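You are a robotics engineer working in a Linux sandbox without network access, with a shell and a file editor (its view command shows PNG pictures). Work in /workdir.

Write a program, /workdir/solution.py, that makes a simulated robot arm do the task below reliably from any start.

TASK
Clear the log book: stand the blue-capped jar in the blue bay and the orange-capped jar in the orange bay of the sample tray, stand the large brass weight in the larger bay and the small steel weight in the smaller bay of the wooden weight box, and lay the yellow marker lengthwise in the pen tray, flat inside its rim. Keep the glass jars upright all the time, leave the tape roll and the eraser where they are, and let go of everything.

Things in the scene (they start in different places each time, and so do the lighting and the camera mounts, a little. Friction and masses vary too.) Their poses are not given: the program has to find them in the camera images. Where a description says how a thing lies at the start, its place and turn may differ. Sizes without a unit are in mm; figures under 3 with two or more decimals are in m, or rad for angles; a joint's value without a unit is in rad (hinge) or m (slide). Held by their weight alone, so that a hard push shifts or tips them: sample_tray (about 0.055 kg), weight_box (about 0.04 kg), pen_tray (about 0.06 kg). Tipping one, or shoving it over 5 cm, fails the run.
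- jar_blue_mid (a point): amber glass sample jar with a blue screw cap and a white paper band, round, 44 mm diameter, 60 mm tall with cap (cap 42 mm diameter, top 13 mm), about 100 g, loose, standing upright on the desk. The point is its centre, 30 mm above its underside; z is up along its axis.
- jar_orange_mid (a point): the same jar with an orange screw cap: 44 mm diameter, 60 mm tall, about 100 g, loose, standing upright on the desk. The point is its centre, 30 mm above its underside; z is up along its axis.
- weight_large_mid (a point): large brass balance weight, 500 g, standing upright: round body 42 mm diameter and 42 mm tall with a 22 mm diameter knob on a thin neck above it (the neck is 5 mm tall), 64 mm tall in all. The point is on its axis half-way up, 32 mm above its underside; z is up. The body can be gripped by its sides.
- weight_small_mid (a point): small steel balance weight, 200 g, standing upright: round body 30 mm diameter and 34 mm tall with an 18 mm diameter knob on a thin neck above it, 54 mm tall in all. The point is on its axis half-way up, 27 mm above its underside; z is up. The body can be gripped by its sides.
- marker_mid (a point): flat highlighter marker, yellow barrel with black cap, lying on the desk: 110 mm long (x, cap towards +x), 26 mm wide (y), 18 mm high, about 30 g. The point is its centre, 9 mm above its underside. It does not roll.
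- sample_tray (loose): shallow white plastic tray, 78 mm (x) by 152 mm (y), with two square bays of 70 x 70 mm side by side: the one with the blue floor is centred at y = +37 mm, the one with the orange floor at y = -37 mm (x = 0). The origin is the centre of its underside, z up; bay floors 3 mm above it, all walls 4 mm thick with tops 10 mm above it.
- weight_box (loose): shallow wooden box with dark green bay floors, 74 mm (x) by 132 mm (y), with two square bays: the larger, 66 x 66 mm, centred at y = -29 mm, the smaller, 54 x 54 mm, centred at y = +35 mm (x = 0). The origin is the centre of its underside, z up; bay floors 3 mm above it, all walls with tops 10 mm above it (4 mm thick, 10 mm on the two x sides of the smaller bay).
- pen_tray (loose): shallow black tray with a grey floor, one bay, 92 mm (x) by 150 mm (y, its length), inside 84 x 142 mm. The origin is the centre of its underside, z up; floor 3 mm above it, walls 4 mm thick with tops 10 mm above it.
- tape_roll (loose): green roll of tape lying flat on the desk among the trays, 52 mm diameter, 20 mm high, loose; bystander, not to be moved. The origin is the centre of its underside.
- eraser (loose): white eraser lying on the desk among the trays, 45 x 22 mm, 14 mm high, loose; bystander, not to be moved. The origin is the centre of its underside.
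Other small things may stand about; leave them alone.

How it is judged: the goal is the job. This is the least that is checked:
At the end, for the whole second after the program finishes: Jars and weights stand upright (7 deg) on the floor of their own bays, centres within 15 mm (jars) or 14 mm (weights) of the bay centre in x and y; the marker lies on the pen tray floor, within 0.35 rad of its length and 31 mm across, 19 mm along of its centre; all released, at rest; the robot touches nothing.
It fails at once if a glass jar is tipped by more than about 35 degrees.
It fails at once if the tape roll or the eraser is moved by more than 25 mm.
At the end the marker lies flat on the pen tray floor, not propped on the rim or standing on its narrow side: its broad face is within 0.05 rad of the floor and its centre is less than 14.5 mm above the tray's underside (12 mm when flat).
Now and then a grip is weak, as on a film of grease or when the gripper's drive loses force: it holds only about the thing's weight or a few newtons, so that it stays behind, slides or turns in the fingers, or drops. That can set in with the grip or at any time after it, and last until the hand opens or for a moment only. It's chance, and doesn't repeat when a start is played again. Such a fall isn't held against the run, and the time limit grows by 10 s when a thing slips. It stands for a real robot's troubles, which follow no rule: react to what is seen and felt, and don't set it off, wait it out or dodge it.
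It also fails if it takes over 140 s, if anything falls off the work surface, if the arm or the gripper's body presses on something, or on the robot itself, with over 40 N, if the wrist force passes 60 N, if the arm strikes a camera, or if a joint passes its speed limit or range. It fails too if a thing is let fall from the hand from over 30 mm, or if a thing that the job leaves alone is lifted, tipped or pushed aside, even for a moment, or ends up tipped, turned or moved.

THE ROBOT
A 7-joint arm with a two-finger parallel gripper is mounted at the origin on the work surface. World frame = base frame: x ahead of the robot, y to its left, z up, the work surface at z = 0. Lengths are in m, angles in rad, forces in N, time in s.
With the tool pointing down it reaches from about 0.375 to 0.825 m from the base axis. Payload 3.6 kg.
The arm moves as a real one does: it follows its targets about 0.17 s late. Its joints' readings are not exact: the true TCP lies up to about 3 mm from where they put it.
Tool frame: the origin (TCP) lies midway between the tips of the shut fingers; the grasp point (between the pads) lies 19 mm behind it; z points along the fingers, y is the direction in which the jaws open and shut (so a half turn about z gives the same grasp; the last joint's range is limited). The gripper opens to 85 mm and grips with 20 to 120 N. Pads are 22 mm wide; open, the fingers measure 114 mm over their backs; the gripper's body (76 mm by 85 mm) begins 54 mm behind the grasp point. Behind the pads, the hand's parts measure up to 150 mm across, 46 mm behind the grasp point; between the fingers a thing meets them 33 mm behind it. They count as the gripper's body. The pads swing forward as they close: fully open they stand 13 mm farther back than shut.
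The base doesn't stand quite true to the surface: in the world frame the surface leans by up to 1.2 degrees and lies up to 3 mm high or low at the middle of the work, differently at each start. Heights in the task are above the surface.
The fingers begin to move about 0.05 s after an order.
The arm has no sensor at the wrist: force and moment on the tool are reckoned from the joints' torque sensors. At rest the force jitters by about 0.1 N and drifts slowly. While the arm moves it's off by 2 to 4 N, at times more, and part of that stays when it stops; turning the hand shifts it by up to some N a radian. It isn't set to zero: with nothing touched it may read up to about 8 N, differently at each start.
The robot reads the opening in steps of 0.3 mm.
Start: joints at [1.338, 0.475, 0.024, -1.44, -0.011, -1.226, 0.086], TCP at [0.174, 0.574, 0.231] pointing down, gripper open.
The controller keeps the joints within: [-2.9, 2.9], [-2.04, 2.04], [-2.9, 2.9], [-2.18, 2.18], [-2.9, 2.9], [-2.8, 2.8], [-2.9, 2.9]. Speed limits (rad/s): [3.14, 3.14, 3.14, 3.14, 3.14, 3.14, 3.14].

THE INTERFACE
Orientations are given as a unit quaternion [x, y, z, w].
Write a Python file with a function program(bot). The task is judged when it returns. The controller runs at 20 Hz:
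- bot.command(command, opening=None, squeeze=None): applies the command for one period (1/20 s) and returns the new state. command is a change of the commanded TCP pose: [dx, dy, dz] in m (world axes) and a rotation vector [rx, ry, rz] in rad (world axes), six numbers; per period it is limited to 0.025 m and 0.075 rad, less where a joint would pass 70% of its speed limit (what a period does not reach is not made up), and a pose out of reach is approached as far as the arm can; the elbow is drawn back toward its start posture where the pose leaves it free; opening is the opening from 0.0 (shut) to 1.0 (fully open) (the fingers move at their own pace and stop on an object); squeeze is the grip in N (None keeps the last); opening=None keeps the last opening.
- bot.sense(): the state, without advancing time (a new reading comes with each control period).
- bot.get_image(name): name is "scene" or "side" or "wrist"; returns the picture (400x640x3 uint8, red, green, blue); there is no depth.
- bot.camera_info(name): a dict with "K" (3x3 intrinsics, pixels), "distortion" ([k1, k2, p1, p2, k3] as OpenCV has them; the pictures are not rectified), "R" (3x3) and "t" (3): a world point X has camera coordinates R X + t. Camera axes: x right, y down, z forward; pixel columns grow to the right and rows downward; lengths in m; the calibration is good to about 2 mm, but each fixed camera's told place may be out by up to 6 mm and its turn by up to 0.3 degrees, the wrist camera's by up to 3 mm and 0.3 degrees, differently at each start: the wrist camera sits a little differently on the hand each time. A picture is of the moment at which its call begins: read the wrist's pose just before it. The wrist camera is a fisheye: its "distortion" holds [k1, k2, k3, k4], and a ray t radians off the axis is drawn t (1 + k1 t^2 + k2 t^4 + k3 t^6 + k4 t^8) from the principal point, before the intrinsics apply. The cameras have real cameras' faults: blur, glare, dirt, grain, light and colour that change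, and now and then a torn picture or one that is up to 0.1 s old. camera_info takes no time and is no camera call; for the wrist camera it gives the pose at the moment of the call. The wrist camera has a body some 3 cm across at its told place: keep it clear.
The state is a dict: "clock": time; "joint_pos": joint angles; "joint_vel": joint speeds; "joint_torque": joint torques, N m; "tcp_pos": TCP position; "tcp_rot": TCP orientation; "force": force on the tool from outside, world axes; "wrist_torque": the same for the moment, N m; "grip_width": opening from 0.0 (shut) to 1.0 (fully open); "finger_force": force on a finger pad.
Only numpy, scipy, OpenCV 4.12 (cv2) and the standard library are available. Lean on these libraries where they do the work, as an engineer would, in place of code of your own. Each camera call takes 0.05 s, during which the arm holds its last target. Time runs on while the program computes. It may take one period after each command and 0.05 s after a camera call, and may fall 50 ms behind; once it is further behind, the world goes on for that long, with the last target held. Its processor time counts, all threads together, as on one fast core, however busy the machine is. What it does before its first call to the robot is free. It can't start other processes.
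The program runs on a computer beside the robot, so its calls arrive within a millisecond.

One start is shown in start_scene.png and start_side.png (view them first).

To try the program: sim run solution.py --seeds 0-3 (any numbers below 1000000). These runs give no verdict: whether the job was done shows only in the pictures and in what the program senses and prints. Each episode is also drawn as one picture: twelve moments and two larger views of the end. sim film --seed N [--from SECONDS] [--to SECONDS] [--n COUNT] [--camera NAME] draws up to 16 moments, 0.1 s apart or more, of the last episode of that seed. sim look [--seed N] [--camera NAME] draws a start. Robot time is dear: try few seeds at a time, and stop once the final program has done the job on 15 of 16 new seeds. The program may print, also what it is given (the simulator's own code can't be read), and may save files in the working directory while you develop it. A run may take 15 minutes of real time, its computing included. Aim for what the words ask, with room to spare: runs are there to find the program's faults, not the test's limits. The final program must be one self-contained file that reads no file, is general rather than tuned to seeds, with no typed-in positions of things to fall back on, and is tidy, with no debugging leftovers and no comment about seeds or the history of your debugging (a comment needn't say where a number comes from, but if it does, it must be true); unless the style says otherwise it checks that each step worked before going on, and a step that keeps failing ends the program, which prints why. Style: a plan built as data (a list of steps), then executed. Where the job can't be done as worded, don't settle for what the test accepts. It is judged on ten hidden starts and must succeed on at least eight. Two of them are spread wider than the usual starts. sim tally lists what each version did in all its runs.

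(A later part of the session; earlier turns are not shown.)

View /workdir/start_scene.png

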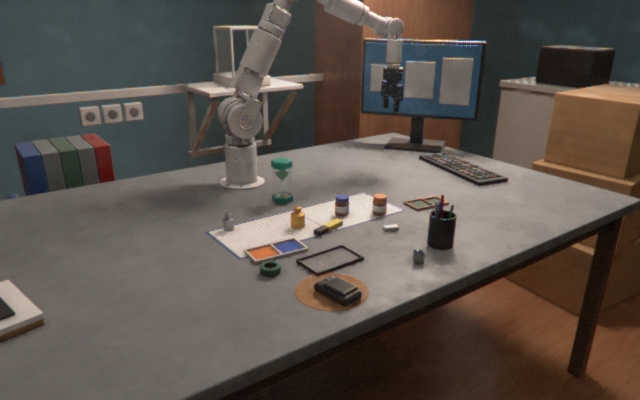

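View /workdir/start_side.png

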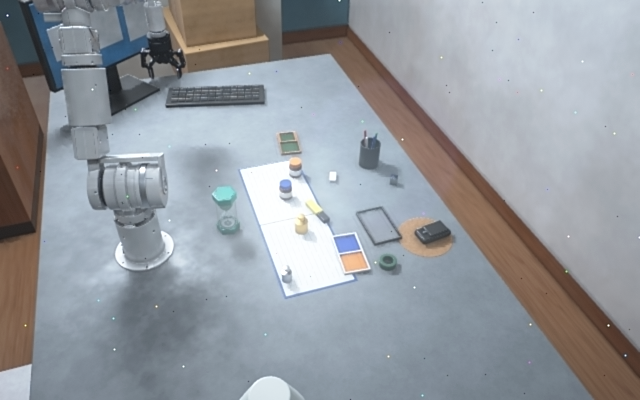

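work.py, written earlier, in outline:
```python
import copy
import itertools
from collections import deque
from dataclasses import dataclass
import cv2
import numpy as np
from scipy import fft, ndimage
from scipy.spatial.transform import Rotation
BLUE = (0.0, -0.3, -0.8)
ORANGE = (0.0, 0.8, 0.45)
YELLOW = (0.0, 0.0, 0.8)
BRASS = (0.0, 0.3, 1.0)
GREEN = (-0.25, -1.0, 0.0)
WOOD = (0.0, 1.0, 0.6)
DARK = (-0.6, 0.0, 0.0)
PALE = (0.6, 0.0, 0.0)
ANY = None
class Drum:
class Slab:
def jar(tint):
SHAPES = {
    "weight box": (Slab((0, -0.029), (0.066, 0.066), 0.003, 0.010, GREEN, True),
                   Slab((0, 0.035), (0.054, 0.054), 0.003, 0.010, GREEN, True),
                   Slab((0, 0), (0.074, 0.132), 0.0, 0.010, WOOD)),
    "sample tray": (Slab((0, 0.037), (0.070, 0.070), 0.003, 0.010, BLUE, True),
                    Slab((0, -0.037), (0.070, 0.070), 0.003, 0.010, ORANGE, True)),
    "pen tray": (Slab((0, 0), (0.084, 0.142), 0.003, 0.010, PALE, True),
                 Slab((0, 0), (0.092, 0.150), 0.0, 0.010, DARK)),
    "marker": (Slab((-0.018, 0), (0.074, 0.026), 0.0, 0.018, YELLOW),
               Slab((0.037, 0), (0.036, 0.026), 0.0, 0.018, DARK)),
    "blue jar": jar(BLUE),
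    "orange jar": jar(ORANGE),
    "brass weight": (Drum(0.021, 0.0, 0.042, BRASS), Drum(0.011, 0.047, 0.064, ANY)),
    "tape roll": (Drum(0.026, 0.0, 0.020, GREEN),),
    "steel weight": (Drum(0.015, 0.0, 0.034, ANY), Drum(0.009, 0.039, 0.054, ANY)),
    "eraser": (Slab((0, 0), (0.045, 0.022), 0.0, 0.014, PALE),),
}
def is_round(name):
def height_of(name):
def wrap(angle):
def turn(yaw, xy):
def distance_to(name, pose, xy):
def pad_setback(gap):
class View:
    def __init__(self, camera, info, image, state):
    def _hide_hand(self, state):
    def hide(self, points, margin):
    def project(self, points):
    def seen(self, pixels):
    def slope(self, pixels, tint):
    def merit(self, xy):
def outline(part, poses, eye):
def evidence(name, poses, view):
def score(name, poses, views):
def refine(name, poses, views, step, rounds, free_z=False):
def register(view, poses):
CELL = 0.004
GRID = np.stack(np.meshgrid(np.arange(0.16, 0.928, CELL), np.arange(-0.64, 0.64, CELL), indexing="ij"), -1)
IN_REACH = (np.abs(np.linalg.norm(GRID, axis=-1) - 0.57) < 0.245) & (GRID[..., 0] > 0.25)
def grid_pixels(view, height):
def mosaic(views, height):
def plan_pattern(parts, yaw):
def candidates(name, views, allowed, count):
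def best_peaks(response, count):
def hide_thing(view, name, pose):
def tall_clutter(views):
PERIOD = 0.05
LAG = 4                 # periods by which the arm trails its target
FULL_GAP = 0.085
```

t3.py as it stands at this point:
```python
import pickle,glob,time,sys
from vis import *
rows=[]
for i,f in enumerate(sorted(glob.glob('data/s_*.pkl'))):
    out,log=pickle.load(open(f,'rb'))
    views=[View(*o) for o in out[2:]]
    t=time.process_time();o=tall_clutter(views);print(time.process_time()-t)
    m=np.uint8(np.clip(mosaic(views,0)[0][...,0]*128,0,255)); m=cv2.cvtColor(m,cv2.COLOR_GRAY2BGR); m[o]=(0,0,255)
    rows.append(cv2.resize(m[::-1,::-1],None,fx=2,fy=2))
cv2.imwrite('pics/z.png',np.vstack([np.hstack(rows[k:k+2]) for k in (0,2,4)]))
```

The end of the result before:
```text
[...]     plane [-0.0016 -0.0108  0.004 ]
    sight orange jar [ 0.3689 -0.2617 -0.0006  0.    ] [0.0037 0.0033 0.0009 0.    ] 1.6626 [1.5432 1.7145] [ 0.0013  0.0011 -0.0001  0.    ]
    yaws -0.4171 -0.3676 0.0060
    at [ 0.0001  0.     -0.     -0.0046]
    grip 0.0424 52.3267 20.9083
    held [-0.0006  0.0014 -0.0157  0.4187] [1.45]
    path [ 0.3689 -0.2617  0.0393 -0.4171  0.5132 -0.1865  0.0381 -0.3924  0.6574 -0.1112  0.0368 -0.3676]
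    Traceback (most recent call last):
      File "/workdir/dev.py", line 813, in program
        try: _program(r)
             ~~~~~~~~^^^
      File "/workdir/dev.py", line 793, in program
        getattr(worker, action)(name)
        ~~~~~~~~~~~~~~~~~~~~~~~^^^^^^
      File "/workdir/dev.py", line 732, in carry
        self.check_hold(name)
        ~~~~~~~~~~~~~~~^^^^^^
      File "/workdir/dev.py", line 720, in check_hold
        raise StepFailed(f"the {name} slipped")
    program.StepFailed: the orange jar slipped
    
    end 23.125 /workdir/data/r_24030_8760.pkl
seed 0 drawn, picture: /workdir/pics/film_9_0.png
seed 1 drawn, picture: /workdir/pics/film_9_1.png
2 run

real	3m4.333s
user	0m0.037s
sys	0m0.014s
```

```bash
cd /workdir; ls -la data/r_*; cat > sh.py <<'E'
import pickle,sys,cv2,numpy as np
np.set_printoptions(precision=4,suppress=True,linewidth=200)
def load(f):
    ims,log=pickle.load(open(f,'rb'))
    return [(n,c,im if im.ndim==3 else cv2.imdecode(im,1),s) for n,c,im,s in ims],log
if __name__=='__main__':
    ims,log=load(sys.argv[1]); a,b=map(float,sys.argv[2:4])
    if len(sys.argv)>4:
      for s,c,k in log:
        if a<=s['clock']<=b: print('%.2f'%s['clock'],s['tcp_pos'],np.round(s['force'],1),'%.4f %.1f'%(s['grip_width']*.085,s['finger_force']),k or '')
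    L=[o for o in ims if a<=o[3]['clock']<=b]
    L=[L[int(i)] for i in np.linspace(0,len(L)-1,min(len(L),12))]
    T=[]
    for n,c,im,s in L:
        im=im[:,100:540].copy(); cv2.putText(im,'%.2f'%s['clock'],(5,20),0,.7,(255,0,255),2); T.append(im)
    while len(T)%4: T.append(T[0]*0)
    cv2.imwrite('pics/z.png',np.vstack([np.hstack(T[k:k+4]) for k in range(0,len(T),4)])[...,::-1])
E
python3 sh.py data/r_24030_8760.pkl 16 24 1
```

View /workdir/pics/z.png

View /workdir/pics/film_9_0.png

```text
-rw-r--r-- 1 agent agent 22505305 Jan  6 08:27 data/r_24030_8760.pkl
-rw-r--r-- 1 agent agent 67108864 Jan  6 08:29 data/r_24145_8758.pkl
16.04 [ 0.3832 -0.3775  0.1563] [-4.9 -4.4  0.3] 0.0850 0.0 
16.09 [ 0.3779 -0.3719  0.1526] [-3.7 -5.   0.4] 0.0850 0.0 
16.14 [ 0.3726 -0.3663  0.1489] [-3.7 -4.8 -0.5] 0.0850 0.0 
16.19 [ 0.3673 -0.3608  0.1451] [-4.9 -3.4 -0.2] 0.0850 0.0 
16.24 [ 0.362  -0.3553  0.1414] [-4.5 -2.5  0.2] 0.0850 0.0 
16.29 [ 0.357  -0.35    0.1379] [-4.5 -2.3 -0.2] 0.0850 0.0 
16.34 [ 0.3522 -0.345   0.1346] [-4.4 -3.2 -0.1] 0.0850 0.0 
16.39 [ 0.3481 -0.3407  0.1317] [-5.  -3.1 -0.8] 0.0850 0.0 
16.44 [ 0.3448 -0.3371  0.1294] [-5.1 -2.5 -0.1] 0.0850 0.0 
16.49 [ 0.3424 -0.3343  0.1277] [-5.2 -2.3 -0.7] 0.0850 0.0 
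16.54 [ 0.3409 -0.3323  0.1265] [-5.3 -1.7 -0.1] 0.0850 0.0 
16.59 [ 0.34   -0.331   0.1259] [-5.4 -2.1  0. ] 0.0850 0.0 
16.64 [ 0.3396 -0.3301  0.1255] [-5.4 -1.6  0.2] 0.0850 0.0 
16.69 [ 0.3394 -0.3297  0.1252] [-5.7 -2.1  0.6] 0.0850 0.0 
16.74 [ 0.3392 -0.3295  0.125 ] [-5.8 -2.   0.7] 0.0850 0.0 
16.79 [ 0.339  -0.3294  0.1248] [-5.7 -2.2  0.5] 0.0850 0.0 
16.84 [ 0.3389 -0.3294  0.1247] [-5.8 -1.9  0.6] 0.0850 0.0 
16.89 [ 0.3386 -0.3295  0.1246] [-5.6 -1.9  0.5] 0.0850 0.0 
16.94 [ 0.3382 -0.3297  0.1245] [-5.6 -1.6  0.5] 0.0850 0.0 
17.04 [ 0.337  -0.3304  0.1244] [-5.6 -1.2  0.5] 0.0850 0.0 
17.09 [ 0.3366 -0.3304  0.1243] [-5.7 -1.3  0.3] 0.0850 0.0 
17.14 [ 0.3369 -0.33    0.1242] [-6.  -1.2  0.6] 0.0850 0.0 
17.19 [ 0.3373 -0.3291  0.1236] [-6.4 -1.2  0.5] 0.0850 0.0 
17.24 [ 0.338  -0.3275  0.1223] [-7.2 -2.1  0.9] 0.0850 0.0 
17.29 [ 0.3395 -0.3242  0.12  ] [-7.6 -3.5  1.1] 0.0850 0.0 
17.34 [ 0.3425 -0.3187  0.1168] [-6.9 -3.5 -1.2] 0.0850 0.0 
17.39 [ 0.3466 -0.3112  0.1129] [-6.4 -3.2 -0.3] 0.0850 0.0 
17.44 [ 0.3509 -0.3025  0.1081] [-6.4 -2.6 -0.1] 0.0850 0.0 
17.49 [ 0.3549 -0.2934  0.1028] [-5.9 -2.6 -0.1] 0.0850 0.0 
17.54 [ 0.3588 -0.2844  0.0978] [-7.  -2.2 -0.5] 0.0850 0.0 
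17.59 [ 0.3629 -0.2763  0.0938] [-6.  -1.8 -0.5] 0.0850 0.0 
17.64 [ 0.366  -0.2703  0.0906] [-5.6 -0.5 -1. ] 0.0850 0.0 
17.69 [ 0.3665 -0.2681  0.0885] [-6.4 -1.6 -1.1] 0.0850 0.0 
17.74 [ 0.3669 -0.2667  0.0871] [-6.3 -0.8 -0.7] 0.0850 0.0 
17.79 [ 0.367  -0.266   0.0862] [-6.2 -0.8  0. ] 0.0850 0.0 
17.84 [ 0.3671 -0.2655  0.0856] [-6.1 -0.6  0.4] 0.0850 0.0 
17.89 [ 0.3672 -0.2651  0.0852] [-6.  -0.6  0.4] 0.0850 0.0 
17.94 [ 0.3672 -0.2651  0.0849] [-6.2 -0.7  0.5] 0.0850 0.0 
17.99 [ 0.367  -0.2652  0.0847] [-6.2 -0.6  0.5] 0.0850 0.0 
18.04 [ 0.3667 -0.2653  0.0844] [-6.1 -0.4  0.4] 0.0850 0.0 
18.26 [ 0.365  -0.2664  0.0836] [-4.9 -0.6  0.4] 0.0850 0.0 {'opening': 0.8235294117647057, 'squeeze': None}
18.31 [ 0.3646 -0.2669  0.0835] [-5.  -0.7  0.2] 0.0796 0.0 
18.36 [ 0.3642 -0.2674  0.0834] [-5.2 -0.3  0.5] 0.0729 0.0 
18.41 [ 0.3638 -0.268   0.0833] [-5.4 -0.7  0.3] 0.0702 0.0 
18.46 [ 0.3642 -0.2676  0.083 ] [-6.  -0.7  0.4] 0.0699 0.0 
18.51 [ 0.3649 -0.267   0.0827] [-6.6 -0.9  0.2] 0.0699 0.0 
18.56 [ 0.3656 -0.2666  0.0822] [-6.8 -1.5  0.4] 0.0699 0.0 
18.61 [ 0.3665 -0.2659  0.081 ] [-6.6 -1.3  0.4] 0.0699 0.0 
18.66 [ 0.3672 -0.2652  0.0795] [-6.1 -2.   0.8] 0.0699 0.0 
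18.71 [ 0.3678 -0.2644  0.0779] [-6.1 -2.2  0.6] 0.0699 0.0 
18.76 [ 0.3683 -0.2638  0.0766] [-5.8 -2.5  0.2] 0.0699 0.0 
18.81 [ 0.3687 -0.2633  0.0757] [-5.8 -2.2  0.1] 0.0699 0.0 
18.86 [ 0.369  -0.2629  0.0751] [-5.9 -2.6  0.4] 0.0699 0.0 
18.91 [ 0.3693 -0.2626  0.0747] [-5.9 -3.   0.3] 0.0699 0.0 
18.96 [ 0.3695 -0.2623  0.0745] [-5.8 -3.2  0.5] 0.0699 0.0 
19.01 [ 0.3696 -0.2622  0.0744] [-5.9 -3.3  0.5] 0.0699 0.0 
19.06 [ 0.3695 -0.2622  0.0742] [-5.9 -3.4  0.4] 0.0699 0.0 
19.11 [ 0.3695 -0.2622  0.0741] [-5.9 -3.5  0.4] 0.0699 0.0 
19.16 [ 0.3694 -0.2622  0.0739] [-5.9 -3.4  0.5] 0.0699 0.0 
19.21 [ 0.3693 -0.2621  0.0737] [-5.7 -3.3  0.6] 0.0699 0.0 
19.26 [ 0.3692 -0.2622  0.0735] [-5.5 -3.4  0.7] 0.0699 0.0 
19.31 [ 0.3692 -0.2622  0.0732] [-5.2 -3.1  0.6] 0.0699 0.0 
19.36 [ 0.3692 -0.2623  0.0725] [-4.8 -2.9  0.8] 0.0699 0.0 
19.41 [ 0.3692 -0.2623  0.0711] [-4.8 -3.1  0.6] 0.0699 0.0 
19.46 [ 0.3691 -0.2624  0.0691] [-4.8 -3.1  1. ] 0.0699 0.0 
19.51 [ 0.3689 -0.2626  0.0665] [-5.1 -2.9  1. ] 0.0699 0.0 
19.56 [ 0.3688 -0.2625  0.0635] [-5.1 -2.8  0.8] 0.0699 0.0 
19.61 [ 0.3688 -0.2623  0.0602] [-5.5 -2.4  0.9] 0.0699 0.0 
19.66 [ 0.3687 -0.2621  0.0569] [-6.1 -1.9  1. ] 0.0699 0.0 
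19.71 [ 0.3688 -0.262   0.0534] [-6.5 -2.5  0.8] 0.0699 0.0 
19.76 [ 0.3687 -0.2619  0.0499] [-6.6 -2.3  0.3] 0.0699 0.0 
19.81 [ 0.3687 -0.2618  0.0464] [-6.4 -2.7  0.3] 0.0699 0.0 
19.86 [ 0.3688 -0.2617  0.0429] [-6.1 -3.  -0.4] 0.0699 0.0 
19.91 [ 0.3688 -0.2617  0.0394] [-5.7 -2.2  0.4] 0.0699 0.0 
19.96 [ 0.3688 -0.2617  0.0359] [-5.9 -2.1  0.6] 0.0699 0.0 
20.01 [ 0.3689 -0.2616  0.0324] [-5.8 -2.2  0.1] 0.0699 0.0 
20.06 [ 0.3689 -0.2616  0.029 ] [-6.8 -2.1  0.1] 0.0699 0.0 
20.11 [ 0.3688 -0.2616  0.0258] [-6.1 -1.8 -0.4] 0.0699 0.0 
20.16 [ 0.3689 -0.2616  0.0229] [-5.9 -1.3  0. ] 0.0699 0.0 
20.21 [ 0.3688 -0.2615  0.0204] [-6.3 -1.7  0.4] 0.0699 0.0 
20.26 [ 0.3688 -0.2616  0.0185] [-6.3 -1.9 -0.4] 0.0699 0.0 
20.31 [ 0.3688 -0.2616  0.0171] [-6.1 -1.7 -0.6] 0.0699 0.0 
20.36 [ 0.3688 -0.2616  0.0162] [-6.5 -1.4 -0.6] 0.0699 0.0 
20.41 [ 0.3688 -0.2617  0.0157] [-6.1 -1.3 -0.5] 0.0699 0.0 
20.46 [ 0.3689 -0.2617  0.0155] [-6.  -1.5 -0.6] 0.0699 0.0 
20.51 [ 0.369  -0.2617  0.0154] [-5.9 -1.6 -0.5] 0.0699 0.0 
20.56 [ 0.369  -0.2617  0.0153] [-6.  -1.7 -0.4] 0.0699 0.0 {'opening': 0.0, 'squeeze': 50}
20.61 [ 0.369  -0.2616  0.0152] [-5.9 -1.8 -0.4] 0.0641 0.0 
20.66 [ 0.369  -0.2616  0.0152] [-5.9 -2.  -0.3] 0.0572 0.0 
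20.71 [ 0.369  -0.2616  0.0152] [-6.  -1.9 -0.2] 0.0496 0.0 
20.76 [ 0.3691 -0.2617  0.0153] [-10.9   3.6  32.1] 0.0424 47.9 
20.81 [ 0.3699 -0.2623  0.0154] [-5.4 -1.5 14.7] 0.0424 52.5 
20.86 [ 0.3699 -0.2623  0.0153] [-5.5 -1.5 13.8] 0.0424 52.5 
20.91 [ 0.3699 -0.2623  0.0154] [-5.9 -1.9 13.1] 0.0424 52.3 
21.07 [ 0.3698 -0.2621  0.015 ] [-5.8 -2.3 -0.5] 0.0433 4.3 
21.12 [ 0.3698 -0.262   0.015 ] [-5.7 -2.2 -1. ] 0.0433 3.2 
21.23 [ 0.3695 -0.262   0.015 ] [-5.3 -2.5 -1.2] 0.0433 3.0 
21.27 [ 0.3691 -0.2618  0.015 ] [-5.2 -2.1 -1.3] 0.0433 3.0 
21.38 [ 0.3679 -0.261   0.0159] [-5.1 -2.7 -1.9] 0.0433 2.9 
21.43 [ 0.3671 -0.2606  0.0175] [-5.  -2.4 -2.8] 0.0433 2.7 
21.52 [ 0.3656 -0.2599  0.024 ] [-5.6 -1.4 -2.5] 0.0433 2.2 
21.57 [ 0.3662 -0.2603  0.0272] [-5.2 -1.  -2.6] 0.0433 2.0 
21.68 [ 0.3675 -0.261   0.0335] [-6.1 -1.5 -2. ] 0.0433 2.9 
21.73 [ 0.3679 -0.2611  0.0355] [-6.4 -1.3 -2.5] 0.0433 3.0 
21.77 [ 0.3681 -0.2612  0.0369] [-5.4 -1.1 -2.5] 0.0433 3.0 
21.82 [ 0.3683 -0.2613  0.0378] [-5.7 -0.8 -2.3] 0.0433 3.0 
21.88 [ 0.3684 -0.2614  0.0383] [-5.8 -0.9 -2.4] 0.0433 3.0 
21.98 [ 0.3689 -0.2613  0.0388] [-6.7 -1.2 -2.9] 0.0433 3.0 
22.02 [ 0.3696 -0.2611  0.039 ] [-7.2 -1.7 -2.8] 0.0430 3.0 
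22.12 [ 0.3752 -0.2593  0.0406] [-7.1 -1.9 -1.7] 0.0430 3.0 
22.18 [ 0.3787 -0.258   0.0411] [-9.2 -2.6 -1.2] 0.0430 3.0 
22.27 [ 0.3925 -0.2508  0.0408] [-6.  -2.9  0.2] 0.0430 3.3 
22.32 [ 0.3987 -0.2468  0.0404] [-8.  -1.9 -0.2] 0.0430 3.6 
22.43 [ 0.4146 -0.2387  0.0399] [-7.1 -2.3 -1.3] 0.0430 4.2 
22.48 [ 0.4217 -0.2341  0.0397] [-7.6 -1.9 -0.6] 0.0430 3.8 
22.57 [ 0.4383 -0.2262  0.0393] [-7.1 -1.  -0.1] 0.0430 2.8 
22.62 [ 0.4451 -0.222   0.0392] [-9.5 -0.8 -0.2] 0.0430 2.8 
22.73 [ 0.4618 -0.2138  0.0389] [-6.2 -1.6 -0.8] 0.0430 2.5 
22.77 [ 0.469  -0.2091  0.0388] [-7.1 -1.9  0.2] 0.0430 2.4 
22.88 [ 0.486  -0.2009  0.0385] [-6.  -1.3 -0.1] 0.0430 2.6 
22.93 [ 0.4928 -0.1966  0.0384] [-7.5 -0.8 -0.3] 0.0427 2.8 
23.02 [ 0.5095 -0.189   0.0381] [-7.7 -0.7 -0.4] 0.0421 3.0 
23.07 [ 0.5166 -0.1852  0.0381] [-8.6 -0.6  1. ] 0.0405 2.9
```

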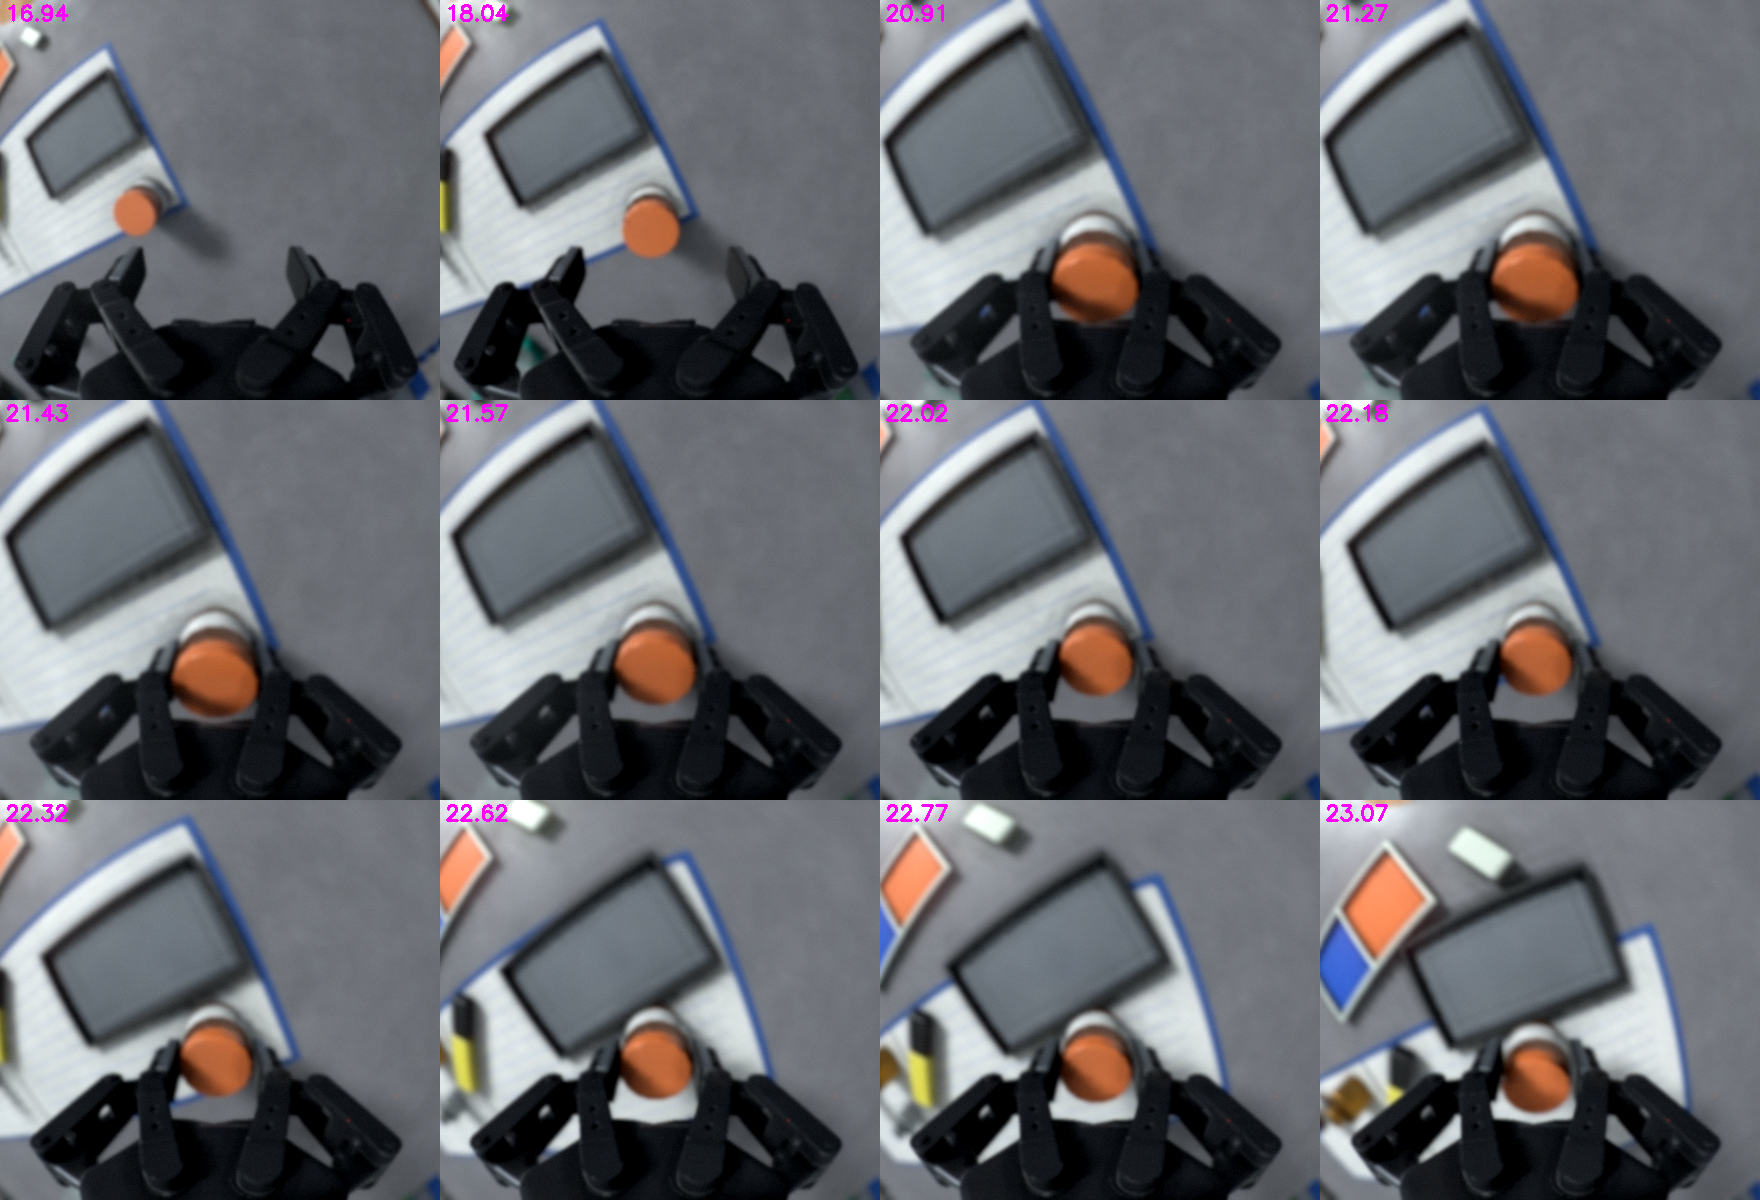

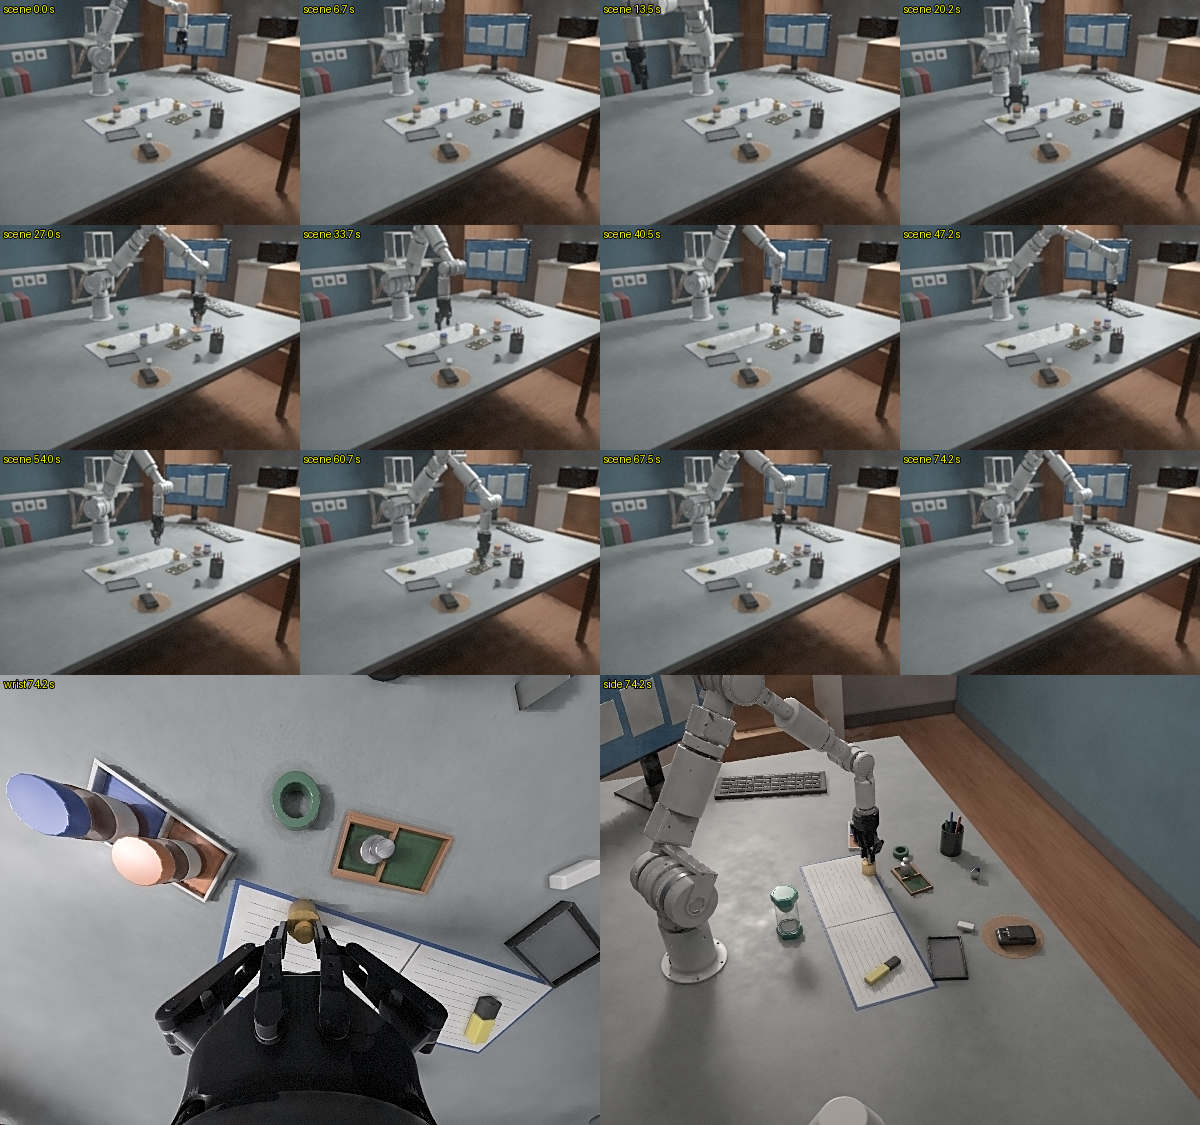

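```bash
cd /workdir; rm data/r_24145*; cat > t4.py <<'E'
import sys
from work import *
from sh import load
ims,lg=load(sys.argv[1])
def draw(v,poses):
    im=v.image.copy(); im[v.free<.5]//=2; im[v.free<.5]+=np.uint8([60,0,0])
    return im
views=[View(*o) for o in ims[2:3]+ims[5:13]]
o=tall_clutter(views)
m=np.uint8(np.clip(mosaic(views,0)[0][...,0]*128,0,255)); m=cv2.cvtColor(m,cv2.COLOR_GRAY2RGB); m[o]=(255,0,0)
T=[cv2.resize(m[::-1,::-1],(640,400))]+[draw(v,{}) for v in views[2:]]+[draw(View(*ims[15]),{})]
cv2.imwrite('pics/z.png',np.vstack([np.hstack(T[k:k+3]) for k in (0,3,6)])[...,::-1])
E
python3 t4.py data/r_24030_8760.pkl
```

View /workdir/pics/z.png

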